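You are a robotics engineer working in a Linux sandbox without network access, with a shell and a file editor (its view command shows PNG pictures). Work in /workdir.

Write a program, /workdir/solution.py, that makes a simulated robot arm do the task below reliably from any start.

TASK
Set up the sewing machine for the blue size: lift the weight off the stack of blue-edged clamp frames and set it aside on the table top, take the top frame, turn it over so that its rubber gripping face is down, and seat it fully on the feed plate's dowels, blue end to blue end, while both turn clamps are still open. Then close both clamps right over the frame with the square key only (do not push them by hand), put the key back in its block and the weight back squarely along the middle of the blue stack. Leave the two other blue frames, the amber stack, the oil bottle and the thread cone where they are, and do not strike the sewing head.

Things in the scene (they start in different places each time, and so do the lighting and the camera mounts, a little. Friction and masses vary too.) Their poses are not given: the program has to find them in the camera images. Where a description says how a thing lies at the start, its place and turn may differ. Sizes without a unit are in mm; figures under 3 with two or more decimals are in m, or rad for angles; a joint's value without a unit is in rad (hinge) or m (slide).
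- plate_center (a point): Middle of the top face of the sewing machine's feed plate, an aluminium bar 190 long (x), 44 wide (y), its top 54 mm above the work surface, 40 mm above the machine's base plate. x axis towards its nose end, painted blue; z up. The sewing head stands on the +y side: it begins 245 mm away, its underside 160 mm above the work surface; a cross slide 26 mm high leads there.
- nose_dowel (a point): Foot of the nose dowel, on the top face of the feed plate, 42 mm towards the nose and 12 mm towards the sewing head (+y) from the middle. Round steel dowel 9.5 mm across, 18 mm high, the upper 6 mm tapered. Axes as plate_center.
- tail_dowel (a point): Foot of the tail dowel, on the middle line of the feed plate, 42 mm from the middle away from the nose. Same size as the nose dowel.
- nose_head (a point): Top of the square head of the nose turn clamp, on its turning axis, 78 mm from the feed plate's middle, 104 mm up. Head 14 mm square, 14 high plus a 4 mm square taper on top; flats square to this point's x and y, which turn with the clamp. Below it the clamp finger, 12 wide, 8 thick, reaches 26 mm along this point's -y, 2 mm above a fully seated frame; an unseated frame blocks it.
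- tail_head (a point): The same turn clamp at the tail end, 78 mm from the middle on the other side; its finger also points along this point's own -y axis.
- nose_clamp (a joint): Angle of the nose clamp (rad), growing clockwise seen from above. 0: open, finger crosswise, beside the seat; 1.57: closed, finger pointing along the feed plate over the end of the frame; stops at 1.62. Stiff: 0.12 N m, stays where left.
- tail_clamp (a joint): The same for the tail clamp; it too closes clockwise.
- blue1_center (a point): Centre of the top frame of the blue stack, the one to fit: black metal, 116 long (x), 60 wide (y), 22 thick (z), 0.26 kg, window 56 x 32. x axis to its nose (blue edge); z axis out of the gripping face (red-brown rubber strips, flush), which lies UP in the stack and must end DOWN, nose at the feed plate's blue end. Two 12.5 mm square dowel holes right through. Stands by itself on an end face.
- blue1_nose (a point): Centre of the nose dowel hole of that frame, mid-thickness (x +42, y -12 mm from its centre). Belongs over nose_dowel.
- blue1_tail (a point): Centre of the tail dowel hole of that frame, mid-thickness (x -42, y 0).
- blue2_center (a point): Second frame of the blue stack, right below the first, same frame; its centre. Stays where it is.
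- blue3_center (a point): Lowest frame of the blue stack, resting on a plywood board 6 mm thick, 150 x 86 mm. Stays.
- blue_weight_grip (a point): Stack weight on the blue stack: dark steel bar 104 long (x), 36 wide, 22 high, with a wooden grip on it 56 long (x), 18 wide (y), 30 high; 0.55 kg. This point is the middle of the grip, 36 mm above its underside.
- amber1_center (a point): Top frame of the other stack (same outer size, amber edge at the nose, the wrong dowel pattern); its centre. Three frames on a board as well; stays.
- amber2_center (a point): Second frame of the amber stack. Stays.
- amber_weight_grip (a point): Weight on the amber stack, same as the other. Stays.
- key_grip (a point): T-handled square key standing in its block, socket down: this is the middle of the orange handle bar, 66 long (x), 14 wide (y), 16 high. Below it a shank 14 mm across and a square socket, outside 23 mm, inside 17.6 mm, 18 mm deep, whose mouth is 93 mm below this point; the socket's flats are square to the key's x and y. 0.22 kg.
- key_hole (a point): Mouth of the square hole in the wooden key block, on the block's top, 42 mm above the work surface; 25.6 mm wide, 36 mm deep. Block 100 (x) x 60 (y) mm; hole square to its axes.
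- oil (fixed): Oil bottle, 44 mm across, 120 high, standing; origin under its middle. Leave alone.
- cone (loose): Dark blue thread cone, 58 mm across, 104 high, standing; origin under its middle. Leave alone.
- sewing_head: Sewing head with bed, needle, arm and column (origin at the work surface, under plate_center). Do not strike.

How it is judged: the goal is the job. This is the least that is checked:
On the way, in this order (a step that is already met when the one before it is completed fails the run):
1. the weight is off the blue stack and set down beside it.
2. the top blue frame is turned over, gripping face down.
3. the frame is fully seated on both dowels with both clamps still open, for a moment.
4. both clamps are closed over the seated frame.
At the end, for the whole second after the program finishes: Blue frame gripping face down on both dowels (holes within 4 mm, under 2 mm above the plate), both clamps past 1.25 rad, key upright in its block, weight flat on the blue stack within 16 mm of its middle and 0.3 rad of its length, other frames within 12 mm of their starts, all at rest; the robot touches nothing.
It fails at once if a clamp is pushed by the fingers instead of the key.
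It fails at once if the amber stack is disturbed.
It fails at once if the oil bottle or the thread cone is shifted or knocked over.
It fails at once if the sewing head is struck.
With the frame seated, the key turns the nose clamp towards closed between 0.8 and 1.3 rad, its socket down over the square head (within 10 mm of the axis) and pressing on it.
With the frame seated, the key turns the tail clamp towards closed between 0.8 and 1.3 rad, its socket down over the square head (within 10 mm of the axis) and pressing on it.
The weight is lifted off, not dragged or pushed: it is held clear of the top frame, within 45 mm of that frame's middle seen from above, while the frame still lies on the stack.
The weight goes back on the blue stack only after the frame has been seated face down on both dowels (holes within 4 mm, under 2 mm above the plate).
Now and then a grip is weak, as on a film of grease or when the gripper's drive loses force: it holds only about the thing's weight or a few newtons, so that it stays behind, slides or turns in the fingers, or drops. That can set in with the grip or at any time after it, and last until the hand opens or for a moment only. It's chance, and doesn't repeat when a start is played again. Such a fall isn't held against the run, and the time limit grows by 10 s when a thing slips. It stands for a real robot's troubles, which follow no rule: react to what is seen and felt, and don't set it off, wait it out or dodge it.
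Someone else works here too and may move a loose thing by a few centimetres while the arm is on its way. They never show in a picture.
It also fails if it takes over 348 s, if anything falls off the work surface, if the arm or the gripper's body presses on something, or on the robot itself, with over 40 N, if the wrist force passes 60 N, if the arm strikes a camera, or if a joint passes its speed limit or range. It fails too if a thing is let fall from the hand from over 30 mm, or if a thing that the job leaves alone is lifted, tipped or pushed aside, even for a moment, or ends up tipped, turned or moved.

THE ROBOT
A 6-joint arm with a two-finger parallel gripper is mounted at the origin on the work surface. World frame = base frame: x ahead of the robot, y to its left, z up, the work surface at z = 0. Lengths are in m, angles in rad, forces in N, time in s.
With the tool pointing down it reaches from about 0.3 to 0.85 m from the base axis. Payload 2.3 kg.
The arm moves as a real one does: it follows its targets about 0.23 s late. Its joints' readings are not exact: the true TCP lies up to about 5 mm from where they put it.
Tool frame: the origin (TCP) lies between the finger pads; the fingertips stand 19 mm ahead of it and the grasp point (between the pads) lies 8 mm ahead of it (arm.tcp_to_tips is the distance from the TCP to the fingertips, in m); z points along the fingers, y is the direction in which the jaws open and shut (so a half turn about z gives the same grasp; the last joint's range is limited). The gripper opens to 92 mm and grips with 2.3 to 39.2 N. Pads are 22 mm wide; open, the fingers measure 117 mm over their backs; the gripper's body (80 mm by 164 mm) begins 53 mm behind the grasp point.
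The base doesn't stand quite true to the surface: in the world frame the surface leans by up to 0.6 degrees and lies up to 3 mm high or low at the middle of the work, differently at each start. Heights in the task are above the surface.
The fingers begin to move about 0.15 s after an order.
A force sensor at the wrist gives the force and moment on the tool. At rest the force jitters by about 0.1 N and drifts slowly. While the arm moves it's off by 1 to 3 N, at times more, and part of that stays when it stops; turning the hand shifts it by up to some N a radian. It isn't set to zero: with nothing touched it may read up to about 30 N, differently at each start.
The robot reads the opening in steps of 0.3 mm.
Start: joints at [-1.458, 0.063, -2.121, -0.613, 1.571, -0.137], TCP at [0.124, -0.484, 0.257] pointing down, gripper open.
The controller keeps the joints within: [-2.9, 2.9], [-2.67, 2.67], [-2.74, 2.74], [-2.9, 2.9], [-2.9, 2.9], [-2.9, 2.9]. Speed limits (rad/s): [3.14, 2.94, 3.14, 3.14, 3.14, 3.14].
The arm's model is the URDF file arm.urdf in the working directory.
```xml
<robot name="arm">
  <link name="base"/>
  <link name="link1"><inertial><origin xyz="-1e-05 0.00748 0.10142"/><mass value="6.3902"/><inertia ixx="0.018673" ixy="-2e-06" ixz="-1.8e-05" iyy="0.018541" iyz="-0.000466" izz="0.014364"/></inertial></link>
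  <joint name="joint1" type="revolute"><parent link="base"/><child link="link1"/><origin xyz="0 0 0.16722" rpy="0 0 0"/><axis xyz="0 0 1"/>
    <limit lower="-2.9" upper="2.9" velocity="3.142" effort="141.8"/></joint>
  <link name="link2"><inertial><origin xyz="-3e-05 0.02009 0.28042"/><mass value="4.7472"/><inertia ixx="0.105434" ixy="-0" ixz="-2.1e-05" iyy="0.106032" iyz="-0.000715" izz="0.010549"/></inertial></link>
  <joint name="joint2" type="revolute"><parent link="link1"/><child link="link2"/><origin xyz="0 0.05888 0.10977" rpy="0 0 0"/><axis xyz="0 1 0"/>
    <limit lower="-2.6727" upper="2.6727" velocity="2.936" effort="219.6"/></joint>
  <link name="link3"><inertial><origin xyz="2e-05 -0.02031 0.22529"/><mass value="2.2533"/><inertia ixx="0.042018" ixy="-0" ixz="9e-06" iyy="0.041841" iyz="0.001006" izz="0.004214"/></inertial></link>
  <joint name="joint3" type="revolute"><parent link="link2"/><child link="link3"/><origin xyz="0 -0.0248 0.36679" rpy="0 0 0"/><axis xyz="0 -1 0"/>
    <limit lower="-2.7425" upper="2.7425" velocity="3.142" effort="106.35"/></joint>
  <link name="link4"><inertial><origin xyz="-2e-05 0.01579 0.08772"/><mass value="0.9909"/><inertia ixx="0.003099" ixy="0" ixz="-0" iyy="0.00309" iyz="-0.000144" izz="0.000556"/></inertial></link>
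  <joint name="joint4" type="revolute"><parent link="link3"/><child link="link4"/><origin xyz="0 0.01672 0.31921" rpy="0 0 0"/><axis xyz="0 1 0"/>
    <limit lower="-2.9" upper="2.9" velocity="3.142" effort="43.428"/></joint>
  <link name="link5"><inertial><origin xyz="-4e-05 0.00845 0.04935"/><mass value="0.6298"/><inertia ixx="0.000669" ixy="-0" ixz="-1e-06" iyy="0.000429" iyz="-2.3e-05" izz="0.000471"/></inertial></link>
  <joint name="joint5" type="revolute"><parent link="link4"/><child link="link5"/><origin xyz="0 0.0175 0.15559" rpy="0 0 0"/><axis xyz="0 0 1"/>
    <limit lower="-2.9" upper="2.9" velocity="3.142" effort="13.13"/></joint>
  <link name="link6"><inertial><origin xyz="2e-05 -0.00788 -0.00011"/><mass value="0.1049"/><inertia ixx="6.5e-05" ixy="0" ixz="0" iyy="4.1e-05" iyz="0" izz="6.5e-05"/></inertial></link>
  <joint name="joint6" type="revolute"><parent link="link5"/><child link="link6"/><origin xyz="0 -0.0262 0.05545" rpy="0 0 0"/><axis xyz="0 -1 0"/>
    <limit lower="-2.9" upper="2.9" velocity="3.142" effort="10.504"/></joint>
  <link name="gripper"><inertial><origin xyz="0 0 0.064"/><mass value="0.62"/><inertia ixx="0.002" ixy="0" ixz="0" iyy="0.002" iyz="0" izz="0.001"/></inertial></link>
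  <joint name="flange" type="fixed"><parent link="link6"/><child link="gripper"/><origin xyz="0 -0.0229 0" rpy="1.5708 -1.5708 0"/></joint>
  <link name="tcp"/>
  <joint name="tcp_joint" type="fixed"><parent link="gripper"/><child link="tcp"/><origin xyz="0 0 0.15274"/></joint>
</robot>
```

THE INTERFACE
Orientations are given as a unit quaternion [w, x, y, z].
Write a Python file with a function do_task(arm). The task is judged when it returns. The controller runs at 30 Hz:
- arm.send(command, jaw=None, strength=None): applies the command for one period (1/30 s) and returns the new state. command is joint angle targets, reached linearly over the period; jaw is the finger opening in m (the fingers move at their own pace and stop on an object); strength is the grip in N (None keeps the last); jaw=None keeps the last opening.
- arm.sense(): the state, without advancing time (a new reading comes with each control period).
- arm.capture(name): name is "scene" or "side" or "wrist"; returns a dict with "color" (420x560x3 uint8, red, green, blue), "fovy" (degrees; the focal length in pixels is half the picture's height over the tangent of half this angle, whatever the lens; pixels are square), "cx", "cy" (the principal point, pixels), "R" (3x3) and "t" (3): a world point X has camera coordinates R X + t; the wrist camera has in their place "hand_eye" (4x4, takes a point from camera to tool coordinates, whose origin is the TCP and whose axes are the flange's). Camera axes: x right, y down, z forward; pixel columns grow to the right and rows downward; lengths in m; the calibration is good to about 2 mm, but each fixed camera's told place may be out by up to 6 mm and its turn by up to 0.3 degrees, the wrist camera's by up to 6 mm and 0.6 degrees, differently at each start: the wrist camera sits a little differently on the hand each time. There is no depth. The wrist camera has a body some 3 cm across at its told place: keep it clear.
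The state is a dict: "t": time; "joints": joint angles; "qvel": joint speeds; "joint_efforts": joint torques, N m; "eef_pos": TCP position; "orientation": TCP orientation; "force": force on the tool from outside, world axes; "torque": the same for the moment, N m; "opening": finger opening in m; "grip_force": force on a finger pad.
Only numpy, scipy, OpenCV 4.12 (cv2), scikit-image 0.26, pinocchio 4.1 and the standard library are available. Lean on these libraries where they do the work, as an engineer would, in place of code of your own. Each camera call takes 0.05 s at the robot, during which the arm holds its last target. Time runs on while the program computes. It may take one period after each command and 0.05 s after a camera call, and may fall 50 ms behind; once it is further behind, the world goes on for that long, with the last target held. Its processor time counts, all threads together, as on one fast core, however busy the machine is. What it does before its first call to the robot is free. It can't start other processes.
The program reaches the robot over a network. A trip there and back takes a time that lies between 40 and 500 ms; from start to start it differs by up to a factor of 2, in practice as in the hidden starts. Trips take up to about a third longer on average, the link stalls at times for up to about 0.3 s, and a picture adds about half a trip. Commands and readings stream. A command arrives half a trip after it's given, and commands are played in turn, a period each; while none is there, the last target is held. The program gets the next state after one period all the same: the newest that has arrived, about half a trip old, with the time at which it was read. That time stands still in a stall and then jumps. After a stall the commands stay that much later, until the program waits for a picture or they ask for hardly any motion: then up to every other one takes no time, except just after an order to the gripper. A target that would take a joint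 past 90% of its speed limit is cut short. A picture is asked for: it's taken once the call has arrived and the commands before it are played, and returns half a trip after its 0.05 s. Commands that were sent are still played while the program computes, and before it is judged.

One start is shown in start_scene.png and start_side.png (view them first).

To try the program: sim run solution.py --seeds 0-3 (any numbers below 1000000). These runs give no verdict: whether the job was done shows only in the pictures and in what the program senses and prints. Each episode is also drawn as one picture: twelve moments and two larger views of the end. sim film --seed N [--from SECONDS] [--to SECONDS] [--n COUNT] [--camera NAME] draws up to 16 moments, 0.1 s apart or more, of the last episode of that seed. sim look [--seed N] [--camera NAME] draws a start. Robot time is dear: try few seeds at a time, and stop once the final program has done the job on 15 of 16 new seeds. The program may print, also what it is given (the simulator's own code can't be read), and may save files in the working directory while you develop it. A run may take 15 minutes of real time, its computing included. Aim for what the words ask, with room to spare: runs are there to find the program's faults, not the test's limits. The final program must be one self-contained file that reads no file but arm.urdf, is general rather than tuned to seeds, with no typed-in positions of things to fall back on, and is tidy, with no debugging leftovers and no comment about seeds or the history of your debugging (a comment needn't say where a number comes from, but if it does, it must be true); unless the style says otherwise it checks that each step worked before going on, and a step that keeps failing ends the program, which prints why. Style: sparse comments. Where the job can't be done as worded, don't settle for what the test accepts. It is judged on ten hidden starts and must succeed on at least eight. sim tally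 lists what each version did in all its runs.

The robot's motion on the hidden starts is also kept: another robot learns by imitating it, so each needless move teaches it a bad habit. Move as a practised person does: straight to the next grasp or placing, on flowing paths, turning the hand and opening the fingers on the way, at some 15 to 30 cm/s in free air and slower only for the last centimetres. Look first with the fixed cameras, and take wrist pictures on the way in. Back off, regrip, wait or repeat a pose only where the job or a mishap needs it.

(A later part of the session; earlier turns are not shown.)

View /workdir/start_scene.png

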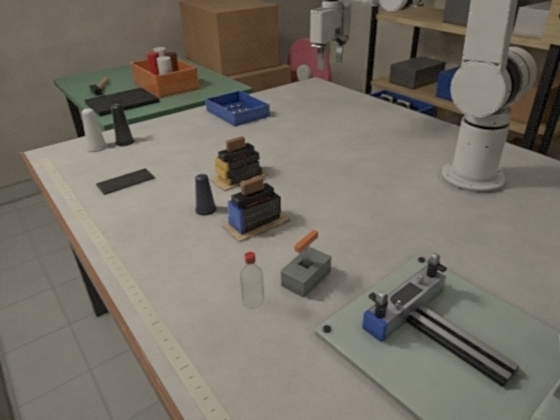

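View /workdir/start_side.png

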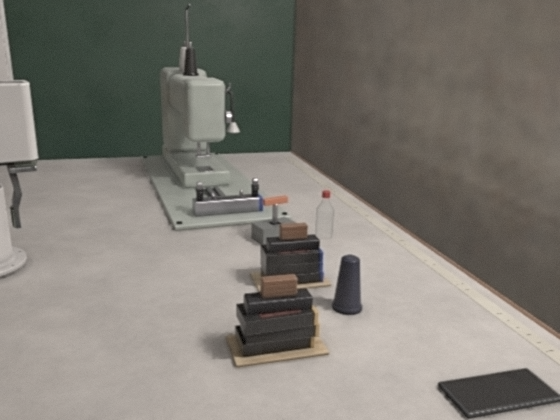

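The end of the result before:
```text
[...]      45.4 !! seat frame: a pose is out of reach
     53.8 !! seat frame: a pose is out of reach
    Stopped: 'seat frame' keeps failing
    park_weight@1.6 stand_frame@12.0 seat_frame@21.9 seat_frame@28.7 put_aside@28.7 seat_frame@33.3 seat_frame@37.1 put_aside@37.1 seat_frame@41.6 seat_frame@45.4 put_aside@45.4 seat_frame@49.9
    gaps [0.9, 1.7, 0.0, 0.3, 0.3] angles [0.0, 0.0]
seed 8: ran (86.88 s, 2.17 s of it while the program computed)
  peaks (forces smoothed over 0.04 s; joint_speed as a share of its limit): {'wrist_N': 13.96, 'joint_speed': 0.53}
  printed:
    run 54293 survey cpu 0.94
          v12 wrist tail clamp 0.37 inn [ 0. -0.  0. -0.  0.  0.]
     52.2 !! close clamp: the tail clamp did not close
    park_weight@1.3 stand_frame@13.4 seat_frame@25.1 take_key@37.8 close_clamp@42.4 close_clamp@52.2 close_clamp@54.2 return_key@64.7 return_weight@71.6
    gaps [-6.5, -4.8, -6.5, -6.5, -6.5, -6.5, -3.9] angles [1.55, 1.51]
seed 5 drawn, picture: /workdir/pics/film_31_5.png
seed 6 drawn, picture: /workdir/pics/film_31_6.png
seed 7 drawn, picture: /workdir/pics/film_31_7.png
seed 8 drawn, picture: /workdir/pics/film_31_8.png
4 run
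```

```bash
cd /workdir && cat > dev/fits.py <<'E'
from rd import *
for tag in sys.argv[1:]:
    R=load(tag);V=views(R);print(tag,'told',(V[3]['v'].mount[:3,3]*1000).round(1),'fovy',V[3]['shot']['fovy'])
    for r in R:
        if r[0]=='step':print(r[1],round(r[2],1))
        if r[0]=='fit':
            w=world(r[4]);v=V[r[1]]['v'];t=w.D.get(r[2])
            print('  ',r[1],round(V[r[1]]['t'],1),r[2],round(r[3],2),show(w.local(t)) if t else '','cam',(w.x[18:24]*1000).round(1),'q6',v.q[5].round(2))
E
python dev/fits.py 54293 57542; python dev/fits.py 56120 | head -24; python dev/fits.py 54249 | tail -12;  python dev/rd.py 54293 2 3 5 6 7 11 12
```

View /workdir/pics/z.png

```text
54293 told [  67.5   -4.5 -133. ] fovy 57.63264405929814
   3 1.3 fingers 0.8  cam [-1.3 -4.8 -6.  -7.2  1.6  6.7] q6 -0.14
   1 0.3 feed plate 0.73 [477.9 225.3  54.   -0.   -0.    3.5] cam [-1.3 -4.8 -6.  -7.2  1.6  6.7] q6 -0.14
   2 0.9 feed plate 0.71 [476.2 223.6  54.    0.    0.    3.3] cam [-1.3 -4.8 -6.  -7.2  1.6  6.7] q6 -0.14
   1 0.3 key block 0.89 [601.    7.9  42.   -0.   -0.    2.5] cam [-1.3 -4.8 -6.  -7.2  1.6  6.7] q6 -0.14
park_weight 1.3
   4 4.9 frame 0.87 [ 563.6 -158.6   61.     0.     0.    -3. ] cam [-1.3 -4.7 -5.9 -6.6  1.8  6.8] q6 -0.39
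   4 4.9 weight 0.92 [ 564.7 -157.6  108.    -0.     0.     1.3] cam [-1.3 -4.7 -5.9 -6.4  1.5  6.9] q6 -0.39
   5 9.4 weight 0.76 [  -3.7   -1.2   22.  -179.9   -1.2    0.4] cam [-1.3 -4.7 -5.9 -6.2  2.1  6.8] q6 -0.16
stand_frame 13.4
   6 15.9 frame 0.95 [ 560.8 -158.    61.     0.     0.    -3.3] cam [-1.3 -4.7 -5.8 -6.3  2.3  6.7] q6 -0.38
   7 20.8 frame 0.76 [ -5.   -1.2  22.8 177.2 -20.7  -0.4] cam [-1.3 -4.7 -5.8 -6.1  2.8  6.7] q6 -0.91
seat_frame 25.1
   8 28.6 frame 0.95 [ 384.5 -102.4   58.   105.2   90.   178. ] cam [-1.7 -4.7 -5.8 -7.2  4.7  4.7] q6 0.43
   9 33.5 frame 0.83 [ -3.5  -1.1  24.   -2.2 -16.8  -0.5] cam [-1.8 -4.7 -5.8 -7.2  5.1  4.7] q6 0.15
   9 33.5 feed plate 0.82 [471.6 225.7  54.    0.   -0.    2.9] cam [-1.9 -4.7 -5.7 -7.   5.6  4.2] q6 0.15
take_key 37.8
   10 40.5 key block 0.8 [599.2  11.2  42.   -0.   -0.    2.2] cam [-1.9 -4.7 -5.7 -7.1  5.6  4.1] q6 -0.12
   10 40.5 key 0.9 [600.9  11.3  99.   -0.   -0.    1.9] cam [-1.9 -4.8 -5.7 -7.4  5.6  4. ] q6 -0.12
close_clamp 42.4
   11 45.3 key 0.74 [ -2.5  -1.2  18.1 179.3  15.5  -0.7] cam [-1.9 -4.7 -5.7 -7.3  5.8  3.9] q6 -1.15
   11 45.3 feed plate 0.82 [471.8 225.6  54.    0.    0.    3. ] cam [-1.6 -4.7 -5.7 -7.1  4.5  4.3] q6 -1.15
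   11 45.3 tail clamp 0.79 [-78.    0.   -0.    0.    0.  179.4] cam [-1.7 -4.7 -5.7 -7.   4.7  4.2] q6 -1.15
   11 45.3 frame 0.87 [ 470.9  226.2   64.6 -178.4   -1.4    3.1] cam [-1.7 -4.7 -5.7 -7.   4.6  4.2] q6 -1.15
   12 51.7 tail clamp 0.37 [-78.    0.   -0.   -0.    0.   91.2] cam [-1.7 -4.7 -5.7 -7.   4.6  4.2] q6 0.62
close_clamp 52.2
   13 54.2 key 0.75 [ -2.   -1.5  17.4 179.7  16.7  -0.5] cam [-1.6 -4.7 -5.7 -7.   4.6  4.2] q6 0.28
   13 54.2 feed plate 0.88 [472.3 225.2  54.    0.   -0.    3. ] cam [-1.6 -4.7 -5.7 -7.2  4.6  4.1] q6 0.28
   13 54.2 tail clamp 0.66 [-78.    0.1  -0.    0.    0.   91.2] cam [-1.4 -4.6 -5.6 -6.8  3.4  4.4] q6 0.28
   13 54.2 frame 0.85 [ 472.1  226.9   64.6 -178.6   -0.4    2.4] cam [-1.4 -4.6 -5.6 -6.8  3.3  4.4] q6 0.28
close_clamp 54.2
   14 56.1 key 0.84 [ -0.3  -2.   11.2 179.5  16.4   0.6] cam [-1.3 -4.6 -5.6 -6.7  3.3  4.4] q6 0.21
   14 56.1 feed plate 0.84 [472.6 225.6  54.   -0.    0.    3. ] cam [-1.2 -4.6 -5.6 -6.4  2.5  4.8] q6 0.21
   14 56.1 nose clamp 0.68 [78.  -0.  -0.   0.   0.  10.3] cam [-1.2 -4.6 -5.6 -6.2  2.4  4.8] q6 0.21
   14 56.1 frame 0.83 [471.5 226.6  63.9 179.5   1.1   2.2] cam [-1.2 -4.6 -5.6 -6.2  2.4  4.8] q6 0.21
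   15 63.0 nose clamp 0.58 [ 78.   -0.   -0.   -0.    0.  -80.4] cam [-1.2 -4.6 -5.5 -6.4  2.5  4.9] q6 2.12
   16 64.2 nose clamp 0.57 [ 78.   -0.   -0.   -0.    0.  -86.5] cam [-1.2 -4.6 -5.5 -6.5  2.6  4.9] q6 2.28
return_key 64.7
   17 67.8 key 0.8 [  0.4  -2.4   9.1 179.4  19.1  -0.1] cam [-1.2 -4.6 -5.5 -6.5  2.6  4.9] q6 -0.1
   17 67.8 key block 0.92 [600.4  11.2  42.   -0.   -0.    2.4] cam [-1.2 -4.6 -5.5 -6.5  2.6  4.9] q6 -0.1
return_weight 71.6
   18 74.8 weight 0.87 [ 288.4 -320.    36.     0.     0.   -48. ] cam [-1.3 -4.5 -5.5 -6.3  3.1  4.9] q6 -0.15
   19 79.1 weight 0.69 [  -1.4    0.1   16.1 -174.3   -1.3    0.5] cam [-1.3 -4.5 -5.5 -6.2  3.2  4.9] q6 -0.37
   19 79.1 blue stack 0.92 [ 566.9 -156.2   39.     0.     0.     2.3] cam [-1.3 -4.5 -5.5 -6.2  3.2  4.9] q6 -0.37
   20 84.5 weight 0.98 [ 568.8 -155.4   86.     0.     0.     2.2] cam [-1.3 -4.5 -5.5 -6.   3.7  4.8] q6 -0.4
57542 told [  67.5   -4.5 -133. ] fovy 57.63264405929814
   3 1.1 fingers 0.98  cam [-1.9  4.2 -1.3 -3.2 -0.6 -4.6] q6 -0.14
   1 0.3 feed plate 0.81 [584.  243.1  54.   -0.    0.   -2. ] cam [-1.9  4.2 -1.3 -3.2 -0.6 -4.6] q6 -0.14
   2 0.7 feed plate 0.12 [584.  243.1  54.   -0.    0.   -2. ] cam [-1.9  4.2 -1.3 -3.2 -0.6 -4.6] q6 -0.14
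   1 0.3 key block 0.86 [694.9  56.2  42.    0.   -0.  -19.9] cam [-1.9  4.2 -1.3 -3.2 -0.6 -4.6] q6 -0.14
park_weight 1.1
   4 4.4 frame 0.87 [ 536.2 -180.    61.     0.    -0.   -11.8] cam [-2.   4.2 -1.3 -3.2 -0.5 -4.6] q6 -0.15
   4 4.4 weight 0.78 [ 539.7 -186.9  108.     0.     0.    -8.6] cam [-2.   4.2 -1.3 -3.1 -0.2 -4.6] q6 -0.15
   5 8.5 weight 0.83 [ -0.5  -0.1  10.  179.5  -0.5   0.2] cam [-2.   4.2 -1.3 -3.  -0.3 -4.7] q6 -0.16
stand_frame 11.1
   6 13.3 frame 0.98 [ 535.4 -179.5   61.     0.    -0.   -11.7] cam [-2.   4.2 -1.3 -3.1 -0.2 -4.7] q6 -0.28
   7 18.6 frame 0.97 [  -4.6    0.    15.4 -179.8  -25.3   -0.1] cam [-2.   4.1 -1.3 -3.  -0.2 -4.7] q6 0.47
seat_frame 21.0
   8 24.1 frame 0.86 [ 342.2   82.3   58.   -27.8   90.  -104.5] cam [-2.   4.1 -1.3 -3.  -0.1 -4.7] q6 -0.67
   9 28.7 frame 0.97 [  9.4  -0.1  18.1   0.2 -23.    0.1] cam [-2.   4.1 -1.3 -3.  -0.2 -4.7] q6 0.23
   9 28.7 feed plate 0.97 [581.2 243.1  54.    0.    0.   -2.4] cam [-2.1  4.1 -1.3 -3.   0.4 -5. ] q6 0.23
put_aside 28.7
   10 31.5 frame 0.87 [  9.4  -0.   18.5   0.5 -23.    0.1] cam [-2.1  4.1 -1.3 -3.   0.5 -5. ] q6 -0.84
seat_frame 34.1
   11 35.7 frame 0.85 [ 349.2  -43.4   58.   -81.1   90.  -176.5] cam [-2.1  4.1 -1.3 -3.   0.4 -4.9] q6 -0.67
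   12 40.5 frame 0.94 [ -3.   -0.   14.8  -0.2 -23.5   0.3] cam [-2.1  4.1 -1.3 -3.1  0.4 -5. ] q6 0.24
   12 40.5 feed plate 0.92 [581.1 243.5  54.    0.    0.   -2.5] cam [-2.1  4.1 -1.3 -3.2  0.4 -4.9] q6 0.24
take_key 43.7
   13 46.5 key block 0.79 [692.5  57.   42.    0.   -0.  -20.4] cam [-2.1  4.1 -1.3 -3.3  0.6 -5. ] q6 0.29
   13 46.5 key 0.75 [692.4  56.7  99.    0.   -0.  -21.2] cam [-2.1  4.1 -1.3 -3.4  0.7 -5. ] q6 0.29
close_clamp 48.4
   14 51.2 key 0.82 [  0.3  -0.    7.8 180.   15.1  -0. ] cam [-2.1  4.1 -1.3 -3.4  0.7 -5. ] q6 -1.11
   14 51.2 feed plate 0.93 [581.7 243.4  54.    0.   -0.   -2.4] cam [-2.   4.1 -1.3 -3.3 -0.4 -4.9] q6 -1.11
   14 51.2 tail clamp 0.73 [ -78.    -0.     0.    -0.     0.  -177.2] cam [-1.8  4.  -1.4 -3.4 -1.1 -4.8] q6 -1.11
   14 51.2 frame 0.87 [582.9 244.4  65.8 179.9  -0.2  -2.1] cam [-1.8  4.  -1.4 -3.4 -1.1 -4.8] q6 -1.11
   15 56.2 tail clamp 0.69 [-78.  -0.   0.  -0.  -0.  87.] cam [-1.9  4.1 -1.4 -3.2 -0.9 -4.7] q6 0.69
close_clamp 56.7
   16 59.0 key 0.79 [   2.5   -0.4    8.1 -179.4    8.4    0.6] cam [-1.8  4.1 -1.3 -3.2 -0.9 -4.8] q6 0.26
   16 59.0 feed plate 0.91 [581.5 243.4  54.    0.   -0.   -2.5] cam [-1.8  4.1 -1.3 -2.8 -1.1 -4.6] q6 0.26
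   16 59.0 nose clamp 0.78 [78.  -0.  -0.   0.   0.  -2.7] cam [-1.8  4.2 -1.3 -2.5 -1.3 -4.6] q6 0.26
   16 59.0 frame 0.81 [ 583.6  244.2   64.2 -179.9   -0.9   -2.2] cam [-1.8  4.2 -1.3 -2.5 -1.2 -4.6] q6 0.26
close_clamp 60.6
   17 62.4 key 0.81 [  2.   -0.5  10.7 179.5  10.6   1. ] cam [-1.8  4.2 -1.3 -2.5 -1.2 -4.6] q6 0.31
   17 62.4 feed plate 0.95 [581.7 243.3  54.    0.   -0.   -2.5] cam [-1.8  4.2 -1.3 -2.3 -1.1 -4.6] q6 0.31
   17 62.4 nose clamp 0.66 [78.  -0.  -0.   0.   0.  -5.7] cam [-1.8  4.2 -1.3 -2.2 -1.1 -4.6] q6 0.31
   17 62.4 frame 0.8 [583.2 243.8  63.6 179.4  -0.4  -2. ] cam [-1.8  4.2 -1.3 -2.2 -1.1 -4.6] q6 0.31
   18 67.9 nose clamp 0.89 [ 78.1  -0.   -0.   -0.    0.  -92.4] cam [-1.8  4.2 -1.3 -2.2 -1.  -4.6] q6 2.21
return_key 68.4
   19 71.1 key 0.68 [  1.5  -0.5  11.  179.7  10.3   0.7] cam [-1.8  4.2 -1.3 -2.2 -1.  -4.6] q6 0.31
   19 71.1 key block 0.93 [692.5  57.1  42.   -0.   -0.  -20.2] cam [-1.8  4.2 -1.3 -2.1 -1.  -4.6] q6 0.31
return_weight 74.9
   20 78.2 weight 0.78 [ 324.2 -283.5   36.    -0.    -0.   -41.1] cam [-1.8  4.2 -1.3 -2.2 -1.  -4.5] q6 -0.16
   21 82.1 weight 0.76 [ -0.   -0.2   9.3 179.8  -0.4   0. ] cam [-1.8  4.2 -1.3 -2.1 -1.1 -4.5] q6 -0.29
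   21 82.1 blue stack 0.95 [ 536.4 -179.5   39.    -0.    -0.   -12.2] cam [-1.8  4.2 -1.3 -2.1 -1.1 -4.5] q6 -0.29
   22 86.1 weight 0.9 [ 537.  -180.7   86.    -0.    -0.   -12.4] cam [-1.7  4.2 -1.3 -2.1 -1.3 -4.5] q6 -0.24
56120 told [  67.5   -4.5 -132.9] fovy 57.63264405929814
   3 1.6 fingers 0.99  cam [ 1.6 -0.2  1.2  3.3 -2.   4.1] q6 -0.14
   1 0.4 feed plate 0.83 [537.2 221.4  54.    0.    0.   -3.2] cam [ 1.6 -0.2  1.2  3.3 -2.   4.1] q6 -0.14
   2 1.0 feed plate 0.77 [535.8 221.6  54.    0.    0.   -3.3] cam [ 1.6 -0.2  1.2  3.3 -2.   4.1] q6 -0.14
   1 0.4 key block 0.82 [700.9 -16.8  42.    0.   -0.   -2.2] cam [ 1.6 -0.2  1.2  3.3 -2.   4.1] q6 -0.14
park_weight 1.6
   4 4.5 frame 0.9 [ 488.6 -379.3   61.     0.    -0.     5.8] cam [ 1.6 -0.2  1.2  3.2 -2.   4.1] q6 -0.96
   4 4.5 weight 0.84 [ 490.9 -379.5  108.     0.    -0.     9.3] cam [ 1.6 -0.2  1.2  2.9 -1.7  4.1] q6 -0.96
   5 9.4 weight 0.87 [  -0.1   -0.     9.8 -179.8    0.3   -0.2] cam [ 1.6 -0.2  1.2  2.9 -1.7  4.2] q6 -0.16
stand_frame 12.0
   6 14.5 frame 0.97 [ 488.1 -378.    61.    -0.    -0.     5.8] cam [ 1.6 -0.2  1.2  2.8 -1.8  4.2] q6 -0.99
   7 19.6 frame 0.96 [  -3.9    0.    15.3 -179.9  -24.7    0. ] cam [ 1.6 -0.3  1.1  2.7 -1.7  4.1] q6 -0.93
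seat_frame 21.9
   8 26.8 frame 0.98 [ 365.8 -136.4   58.  -152.4   90.   -82.7] cam [ 1.5 -0.2  1.1  3.4 -1.2  4.3] q6 -2.72
seat_frame 28.7
put_aside 28.7
   9 30.6 frame 0.98 [   3.3   -0.    15.1   -0.1  -23.9 -179.9] cam [ 1.5 -0.2  1.1  3.4 -1.2  4.3] q6 -2.64
seat_frame 33.3
   10 35.1 frame 0.96 [ 366.3 -137.1   58.  -176.2   90.  -107.1] cam [ 1.5 -0.2  1.1  3.6 -0.9  4.2] q6 -2.72
seat_frame 37.1
put_aside 37.1
   11 39.0 frame 0.98 [   3.2   -0.    14.8    0.   -23.9 -179.9] cam [ 1.5 -0.2  1.1  3.6 -0.9  4.1] q6 -2.64
seat_frame 41.6
   12 43.4 frame 0.94 [ 366.4 -137.1   58.  -159.7   90.   -90.5] cam [ 1.5 -0.2  1.1  3.6 -0.8  4.1] q6 -2.72
   13 49.7 nose clamp 0.82 [78.   0.  -0.  -0.   0.  -5.3] cam [-2.2 -1.4  4.   1.1  0.9  3.3] q6 0.28
   13 49.7 frame 0.91 [493.7 248.3  63.9 179.5  -0.3  -1.5] cam [-2.2 -1.4  4.   1.1  0.9  3.3] q6 0.28
   14 55.7 nose clamp 0.76 [ 78.    0.   -0.   -0.    0.  -87.7] cam [-2.2 -1.4  4.   1.1  0.9  3.3] q6 2.23
return_key 56.3
   15 58.9 key 0.8 [ -0.4  -0.1   7.5 179.9  14.7  -0.3] cam [-2.2 -1.4  4.   1.2  0.9  3.3] q6 2.72
   15 58.9 key block 0.9 [681.1 -40.8  42.   -0.   -0.   14.8] cam [-2.2 -1.4  4.   1.6  0.9  3.3] q6 2.72
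   16 62.1 key 0.82 [ -0.3  -0.1   7.3 179.9  14.7  -0.3] cam [-2.2 -1.4  4.   1.6  0.9  3.3] q6 2.7
return_weight 65.5
   17 68.9 weight 0.95 [ 288.4 -319.8   36.    -0.     0.   -48.1] cam [-2.1 -1.4  4.   1.5  0.3  3.3] q6 -0.16
   18 73.4 weight 0.82 [  0.2  -0.2   8.7 179.9   1.2  -0.1] cam [-2.  -1.4  4.1  1.5  0.2  3.4] q6 -0.46
   18 73.4 blue stack 0.94 [ 628.5 -190.2   39.    -0.    -0.     0.3] cam [-2.  -1.4  4.1  1.4  0.2  3.4] q6 -0.46
   19 77.7 weight 0.91 [ 630.2 -190.7   86.    -0.     0.     0.4] cam [-2.  -1.4  4.1  1.5  0.2  3.4] q6 -0.4
```

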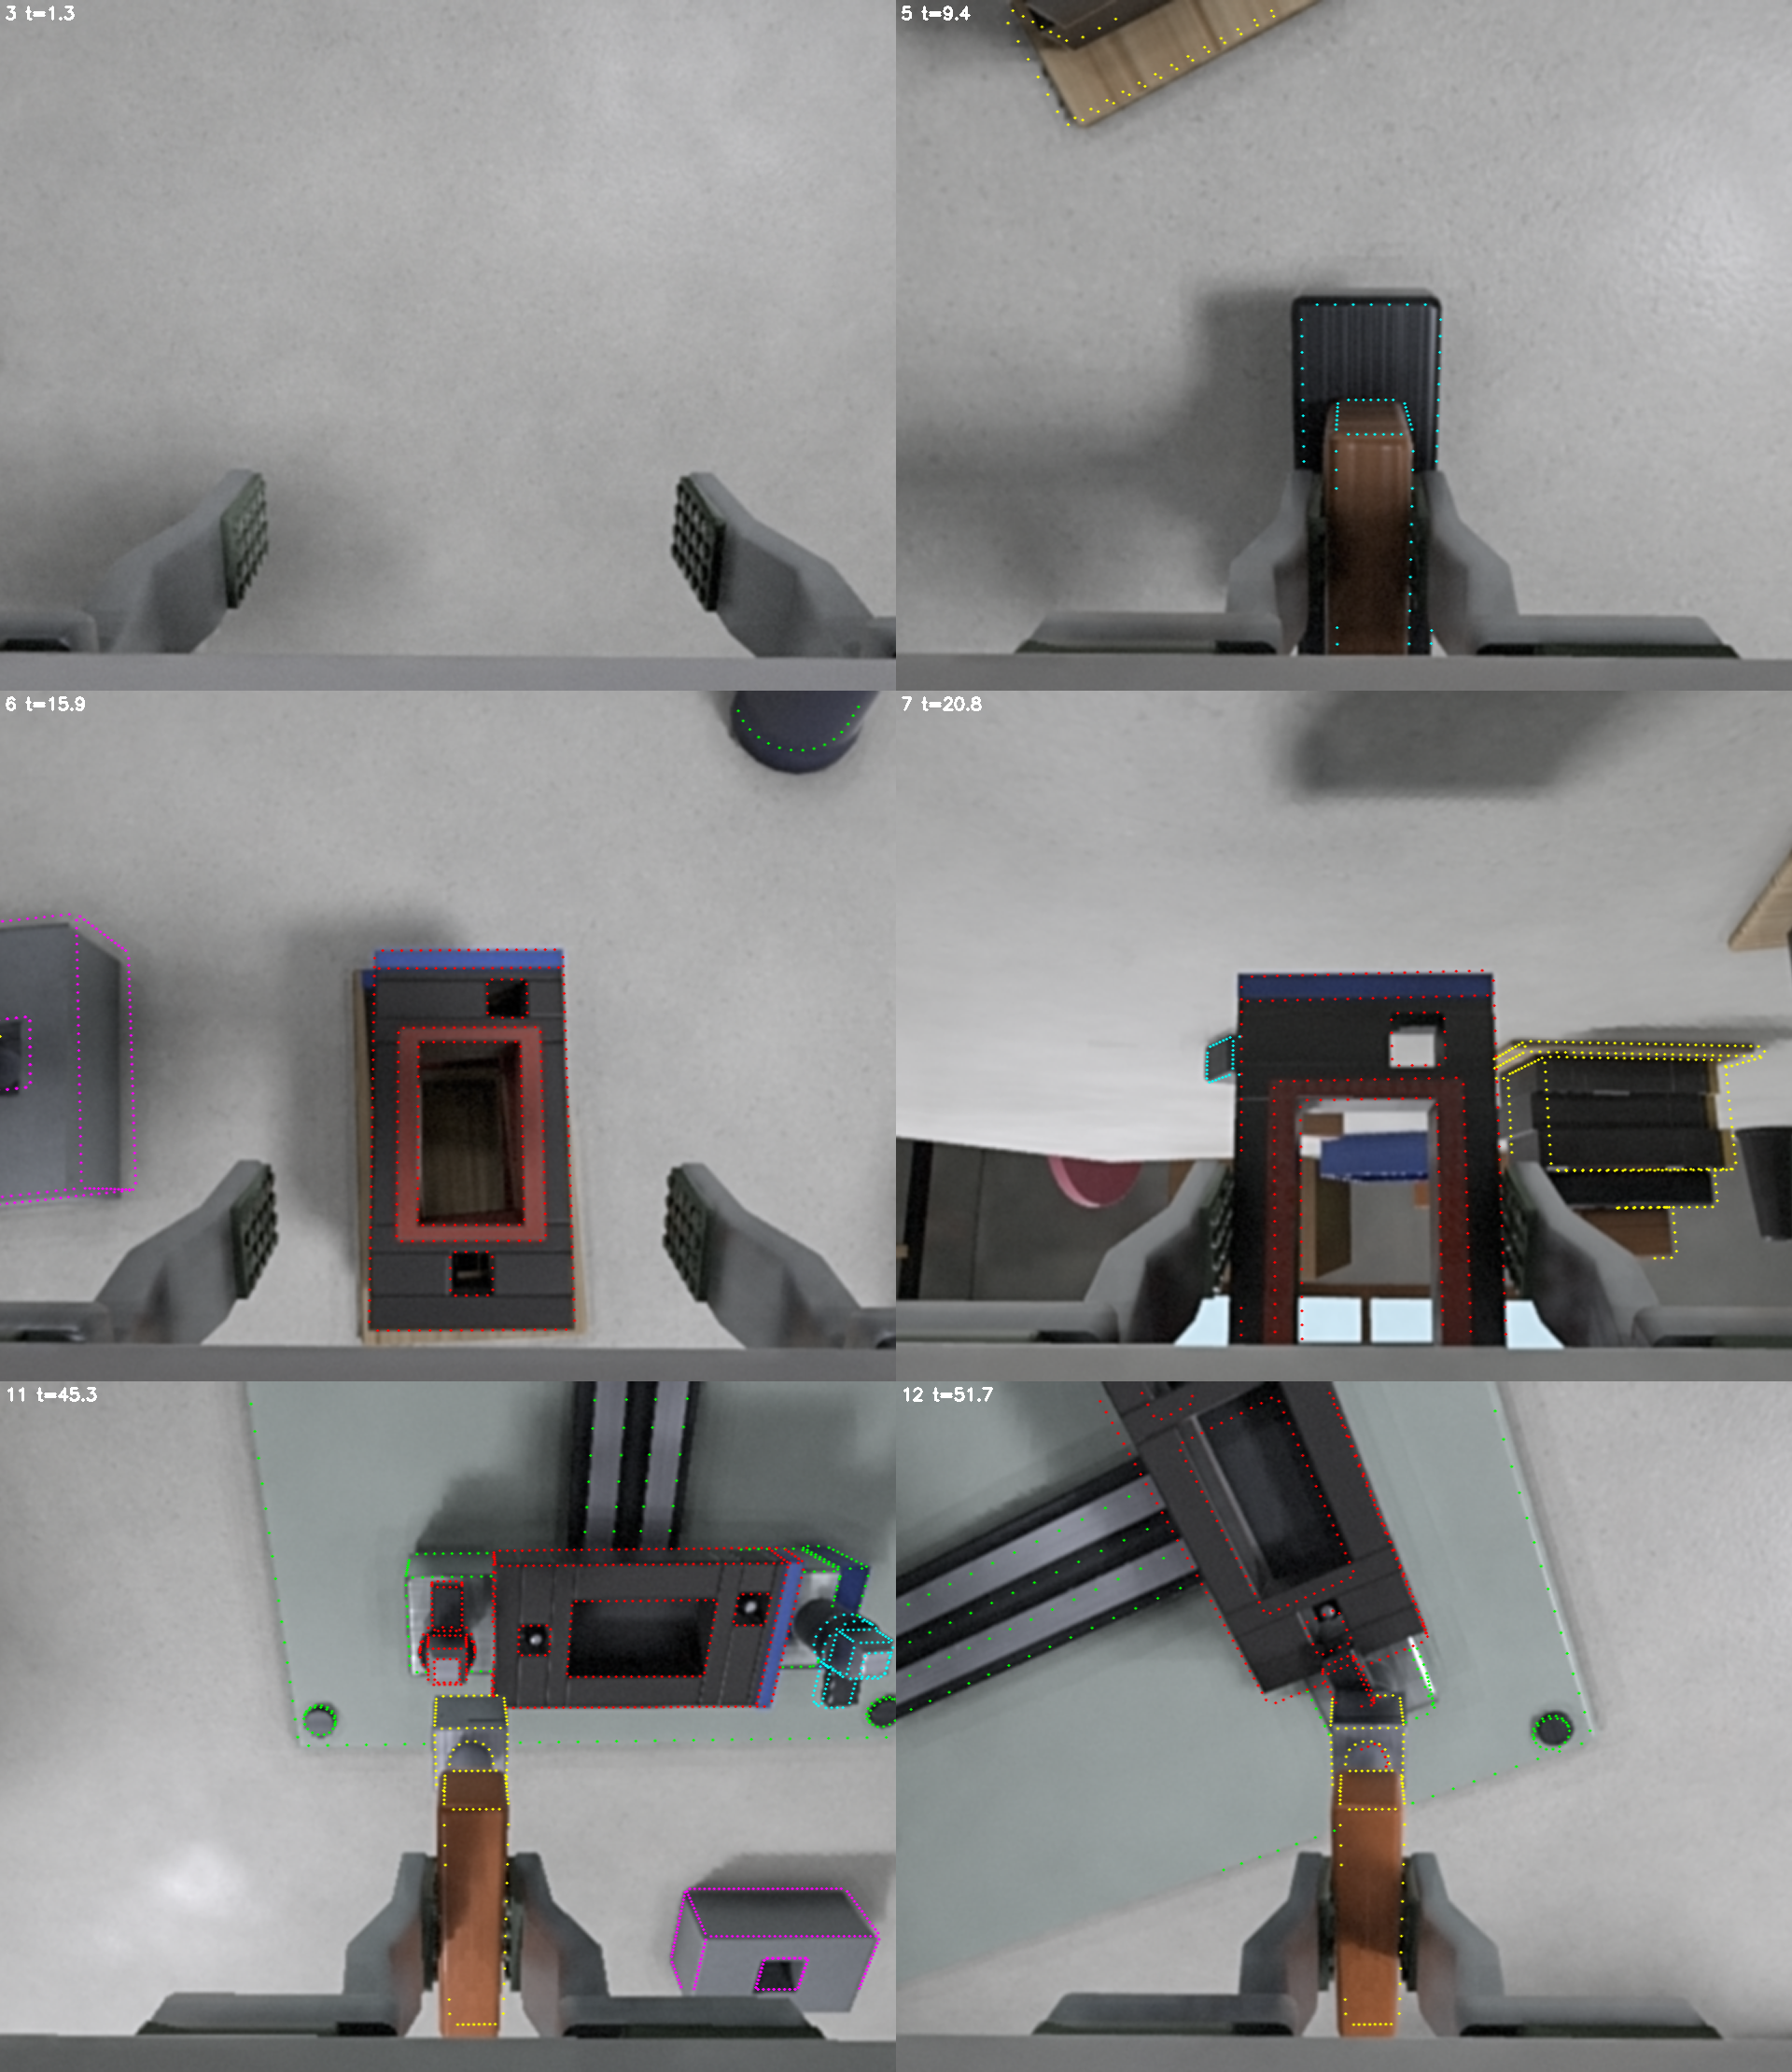

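```bash
cd /workdir && python dev/rd.py 57542 log 51.5 60.7 4; cat > dev/t12.py <<'E'
from rd import *
ims=[]
for tag in ['54293','57542']:
    R=load(tag);V=views(R);v=V[3]['v'];w=world([r for r in R if r[0]=='fit'][0][4]);t=Thing('f',finger_shape(v.opening));w.put(t,np.eye(4),np.zeros(6),HAND)
    im=cv2.resize(V[3]['shot']['color'],None,fx=4,fy=4,interpolation=cv2.INTER_CUBIC);M=inv(w.camera(v))@w.tool(v.q)
    for u in v.project(carry(M,t.shape.points)):cv2.circle(im,tuple(np.round(((u+.5)*4-.5)).astype(int)),1,(255,0,0),-1)
    ims.append(im[230*4:380*4,50*4:520*4])
sheet(ims,1)
R=load('57542');V=views(R);j=job(V,9,'post');print([t.name for t in j.world.things]);print(j.robot.clearances([j.robot.solve(j.holding_at(j.seat()))],.088)*1000)
E
python dev/t12.py
```

View /workdir/pics/z.png

```text
51.52 [511.1 239.6 231.2] [511.2 239.5 231.2] q6 -1.11 -1.11 F [0. 0. 0.] [0. 0. 0.] 0 13.9 16.0
51.67 [509.2 241.4 229.7] [511.2 239.5 231.2] q6 -1.12 -1.11 F [0.  0.1 0.1] [ 0.01 -0.    0.  ] 0 13.9 16.0
51.78 [506.1 244.3 227.1] [511.1 239.5 231.1] q6 -1.14 -1.11 F [-0.   0.2 -0.1] [ 0.   -0.01  0.01] 0 13.9 16.0
51.90 [504.6 245.7 222.5] [511.1 239.7 231.1] q6 -1.15 -1.11 F [-0.1  0.3 -0.1] [ 0.01  0.   -0.  ] 0 13.9 16.0
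52.05 [504.8 245.4 214.4] [509.9 241.  230. ] q6 -1.15 -1.12 F [0.1 0.  0.4] [ 0. -0.  0.] 0 13.9 16.0
52.19 [504.9 245.3 208.8] [507.1 243.2 227.3] q6 -1.15 -1.14 F [-0.1 -0.  -0.5] [0.   0.02 0.  ] 0 13.9 16.0
52.33 [504.9 245.4 206. ] [505.5 245.  224.5] q6 -1.15 -1.14 F [ 0.2  0.  -0. ] [0.   0.02 0.  ] 0 13.9 16.0
52.47 [504.8 245.4 199.9] [505.1 245.3 217.8] q6 -1.15 -1.15 F [ 0.2  0.4 -0.1] [ 0. -0. -0.] 0 13.9 16.0
52.59 [504.8 245.4 194.6] [504.6 245.1 211.1] q6 -1.15 -1.15 F [-0.6 -0.1 -0.3] [ 0.01  0.03 -0.02] 0 13.9 16.0
52.72 [504.8 245.4 189.3] [505.  245.3 207.8] q6 -1.15 -1.15 F [ 0.3  0.1 -0. ] [-0.    0.02 -0.  ] 0 13.9 16.0
52.85 [504.7 245.4 185.4] [505.2 245.4 203.3] q6 -1.15 -1.15 F [-0.2  0.1  0.2] [-0.01  0.03 -0.  ] 0 13.9 16.0
52.98 [504.8 245.4 187. ] [504.8 245.4 197.5] q6 -1.15 -1.15 F [-0.1  0.1 -0.6] [0.   0.02 0.  ] 0 13.9 16.0
53.12 [504.8 245.4 186.3] [504.8 245.4 191.8] q6 -1.15 -1.15 F [-0.1  0.1  0.1] [ 0.    0.02 -0.  ] 0 13.9 16.0
53.25 [505.4 245.4 191.4] [507.  246.  191.3] q6 -1.14 -1.15 F [-2.8 -1.5 17.2] [-1.08  0.74 -0.13] 0 13.9 16.1
53.39 [505.5 245.4 191.4] [507.5 246.2 191.3] q6 -1.09 -1.15 F [-3.3 -1.8 17.6] [-1.16  0.87 -0.18] 0 13.9 16.2
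53.52 [505.6 245.3 191.4] [507.6 246.2 191.3] q6 -0.97 -1.15 F [-3.9 -1.9 18.4] [-1.21  1.01 -0.19] 0 13.9 16.2
53.66 [505.9 245.1 191.5] [506.7 245.8 191.4] q6 -0.81 -1.14 F [-0.7 -0.2 10.2] [-0.43  0.16 -0.01] 0 13.9 16.0
53.79 [506.1 245.  191.5] [505.8 246.1 191.4] q6 -0.66 -1.1 F [ 0.8 -0.4  7.2] [-0.38 -0.14  0.04] 0 13.9 16.0
53.91 [506.4 244.8 191.4] [505.1 246.4 191.5] q6 -0.51 -1.03 F [-0.2 -0.3  4.2] [-0.18  0.02  0.03] 0 13.9 16.0
54.00 [506.5 244.5 191.4] [505.1 246.3 191.4] q6 -0.37 -0.95 F [-0.3 -0.8  4.1] [-0.35  0.09  0.04] 0 13.9 16.0
54.00 [506.7 244.3 191.4] [505.1 246.3 191.4] q6 -0.23 -0.95 F [-0.3 -0.8  4.1] [-0.35  0.09  0.04] 0 13.9 16.0
54.33 [506.7 244.  191.3] [506.3 245.7 191.4] q6 -0.09 -0.64 F [-1.5 -1.1  3.1] [-0.46  0.33  0.19] 0 13.9 16.0
54.45 [506.8 243.7 191.3] [506.2 245.6 191.4] q6 0.05 -0.58 F [-1.2 -0.9  3.8] [-0.43  0.26  0.2 ] 0 13.9 16.0
54.59 [506.7 243.4 191.3] [505.9 245.6 191.4] q6 0.19 -0.51 F [ 0.6 -1.4  2.9] [-0.51 -0.09  0.29] 0 13.9 16.0
54.73 [506.6 243.1 191.3] [506.2 245.5 191.3] q6 0.34 -0.4 F [-1.1 -1.7  3.7] [-0.55  0.08  0.28] 0 13.9 16.0
54.84 [506.5 242.9 191.3] [506.4 245.3 191.3] q6 0.48 -0.29 F [-1.6 -1.   4.5] [-0.56  0.26  0.25] 0 13.9 16.0
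54.99 [506.3 242.6 191.3] [506.5 245.  191.3] q6 0.61 -0.13 F [-1.5 -1.1  5.7] [-0.55  0.35  0.24] 0 13.9 16.0
55.12 [506.2 242.5 191.3] [506.9 244.9 191.2] q6 0.68 0.01 F [-3.2 -1.6  6.2] [-0.73  0.82  0.24] 0 13.9 16.0
55.25 [506.2 242.5 191.3] [506.9 244.7 191.2] q6 0.7 0.14 F [-2.7 -0.7  5.2] [-0.6   0.65  0.21] 0 13.9 16.0
55.39 [506.2 242.5 191.3] [506.7 244.4 191.2] q6 0.69 0.29 F [-2.5 -0.9  5.6] [-0.54  0.64  0.18] 0 13.9 16.0
55.52 [506.2 242.5 191.3] [506.6 244.2 191.2] q6 0.69 0.42 F [-2.2 -0.6  6.2] [-0.47  0.57  0.14] 0 13.9 16.0
56.23 [506.2 242.5 191.3] [506.1 243.1 191.2] q6 0.68 0.69 F [-0.5  2.3  2.9] [ 0.15 -0.07 -0.16] 0 13.9 16.0
56.32 [506.5 242.7 191.3] [506.1 243.  191.2] q6 0.58 0.69 F [-0.4  2.9  2.4] [ 0.24 -0.14 -0.19] 0 13.9 16.0
56.48 [506.9 243.  191.3] [506.1 242.8 191.2] q6 0.47 0.69 F [-0.1  3.3  2.1] [ 0.34 -0.18 -0.21] 0 13.9 16.1
56.62 [506.9 243.  191.2] [506.1 242.7 191.2] q6 0.47 0.68 F [-0.5  3.8  3.4] [ 0.42 -0.05 -0.26] 0 13.9 16.1
56.76 [506.9 243.  192.4] [506.1 241.6 191.4] q6 0.48 0.62 F [0.2 4.4 1.3] [ 0.61 -0.31 -0.33] 0 13.9 16.2
56.88 [506.9 242.9 200.6] [506.6 241.8 191.4] q6 0.48 0.55 F [-0.1  3.4  0.9] [ 0.44 -0.17 -0.26] 0 13.9 16.1
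57.02 [506.9 242.9 211.1] [507.1 242.1 191.3] q6 0.48 0.5 F [-0.9  3.   1.6] [ 0.21  0.04 -0.21] 0 13.9 16.0
57.15 [507.  242.8 220.4] [506.7 242.1 191.3] q6 0.48 0.48 F [ 0.3  2.7 -0. ] [ 0.22 -0.4  -0.22] 0 13.9 16.0
57.28 [508.  242.8 228.9] [506.1 242.2 194.3] q6 0.48 0.48 F [ 0.2  2.6 -0.9] [ 0.26 -0.37 -0.22] 0 13.9 16.0
57.42 [518.8 242.5 230.7] [506.8 242.4 203.9] q6 0.46 0.48 F [-0.2  1.4 -0.3] [-0.12 -0.28 -0.16] 0 13.9 16.0
57.54 [542.7 241.7 229.6] [507.3 242.4 213.6] q6 0.42 0.48 F [-0.5  0.5  0.1] [-0.34 -0.19 -0.12] 0 13.9 16.0
57.68 [576.3 240.7 229.9] [507.8 242.5 222.8] q6 0.37 0.48 F [-0.6  0.4 -0.1] [-0.37 -0.18 -0.12] 0 13.9 16.0
57.83 [610.9 239.7 230.4] [513.6 243.5 229.5] q6 0.32 0.47 F [-1.1  0.4  0.3] [-0.36 -0.13 -0.1 ] 0 13.9 16.0
57.95 [638.  239.1 231. ] [528.2 243.2 230.9] q6 0.28 0.44 F [-1.3 -0.1 -0.3] [-0.36 -0.14 -0.11] 0 13.9 16.0
58.07 [652.1 238.9 231.4] [550.2 242.7 230.9] q6 0.26 0.41 F [-0.8 -0.2  0.1] [-0.36 -0.16 -0.08] 0 13.9 16.0
58.23 [654.6 238.9 231.6] [588.3 241.9 231.3] q6 0.26 0.35 F [-1.3  0.4  0.4] [-0.32 -0.21 -0.09] 0 13.9 16.0
58.34 [652.6 239.  231.6] [615.3 241.3 231.3] q6 0.26 0.32 F [ 0.3  0.7 -0.6] [-0.33 -0.26 -0.09] 0 13.9 16.0
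58.49 [652.5 239.  231.6] [640.  240.6 231. ] q6 0.26 0.28 F [ 0.3  0.8 -0.5] [-0.33 -0.28 -0.08] 0 13.9 16.0
59.23 [652.6 238.9 231.5] [652.4 239.  232.1] q6 0.26 0.26 F [-0.2  0.5  0.1] [-0.32 -0.21 -0.06] 0 13.9 16.0
59.36 [654.9 238.1 230.2] [652.4 239.  231.7] q6 0.28 0.26 F [-0.5  0.2 -0.1] [-0.33 -0.21 -0.06] 0 13.9 16.0
59.48 [658.6 236.7 228. ] [652.5 239.  231.6] q6 0.3 0.26 F [-0.4  0.2  0.1] [-0.32 -0.21 -0.06] 0 13.9 16.0
59.61 [660.6 236.1 223.7] [653.  238.9 231.7] q6 0.31 0.26 F [-0.6  0.3  0.4] [-0.32 -0.18 -0.06] 0 13.9 16.0
59.75 [660.2 236.3 216.4] [655.7 238.4 230.7] q6 0.31 0.27 F [-0.5  0.3 -0. ] [-0.32 -0.17 -0.07] 0 13.9 16.0
59.90 [660.1 236.4 211.3] [657.9 236.5 227.9] q6 0.31 0.29 F [-0.6 -0.3  0.1] [-0.34 -0.14 -0.1 ] 0 13.9 16.0
60.02 [660.1 236.4 208.5] [659.  235.4 224.6] q6 0.31 0.3 F [-0.7  0.4  0.2] [-0.36 -0.11 -0.11] 0 13.9 16.0
60.13 [660.1 236.5 202.4] [659.9 235.  220.7] q6 0.31 0.31 F [-0.6 -0.3  0.1] [-0.36 -0.1  -0.1 ] 0 13.9 16.0
60.28 [660.1 236.5 197. ] [660.6 235.7 215. ] q6 0.31 0.31 F [-0.6  0.2  0.4] [-0.34 -0.08 -0.11] 0 13.9 16.0
60.42 [660.1 236.5 191.7] [660.5 236.2 210.5] q6 0.31 0.31 F [-0.5 -0.   0.1] [-0.34 -0.08 -0.11] 0 13.9 16.0
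60.57 [661.6 236.7 208.8] [662.3 236.9 208.7] q6 0.31 0.31 F [-2.6 -0.3 15.8] [-0.44  0.85 -0.09] 0 13.9 16.0
60.68 [661.6 236.6 213.8] [664.4 237.4 208.2] q6 0.31 0.31 F [-1.  -1.2 25.2] [-0.64  0.8  -0.08] 0 13.9 16.1
['feed plate', 'tail clamp', 'nose clamp', 'amber stack', 'blue stack', 'board', 'frame', 'weight', 'key', 'key block', 'thread cone', 'oil bottle', 'sewing head', 'arm']
[[55.975 23.008 -0.662 50.    50.    50.    50.    50.    50.    50.    50.    50.    50.    50.   ]]
```

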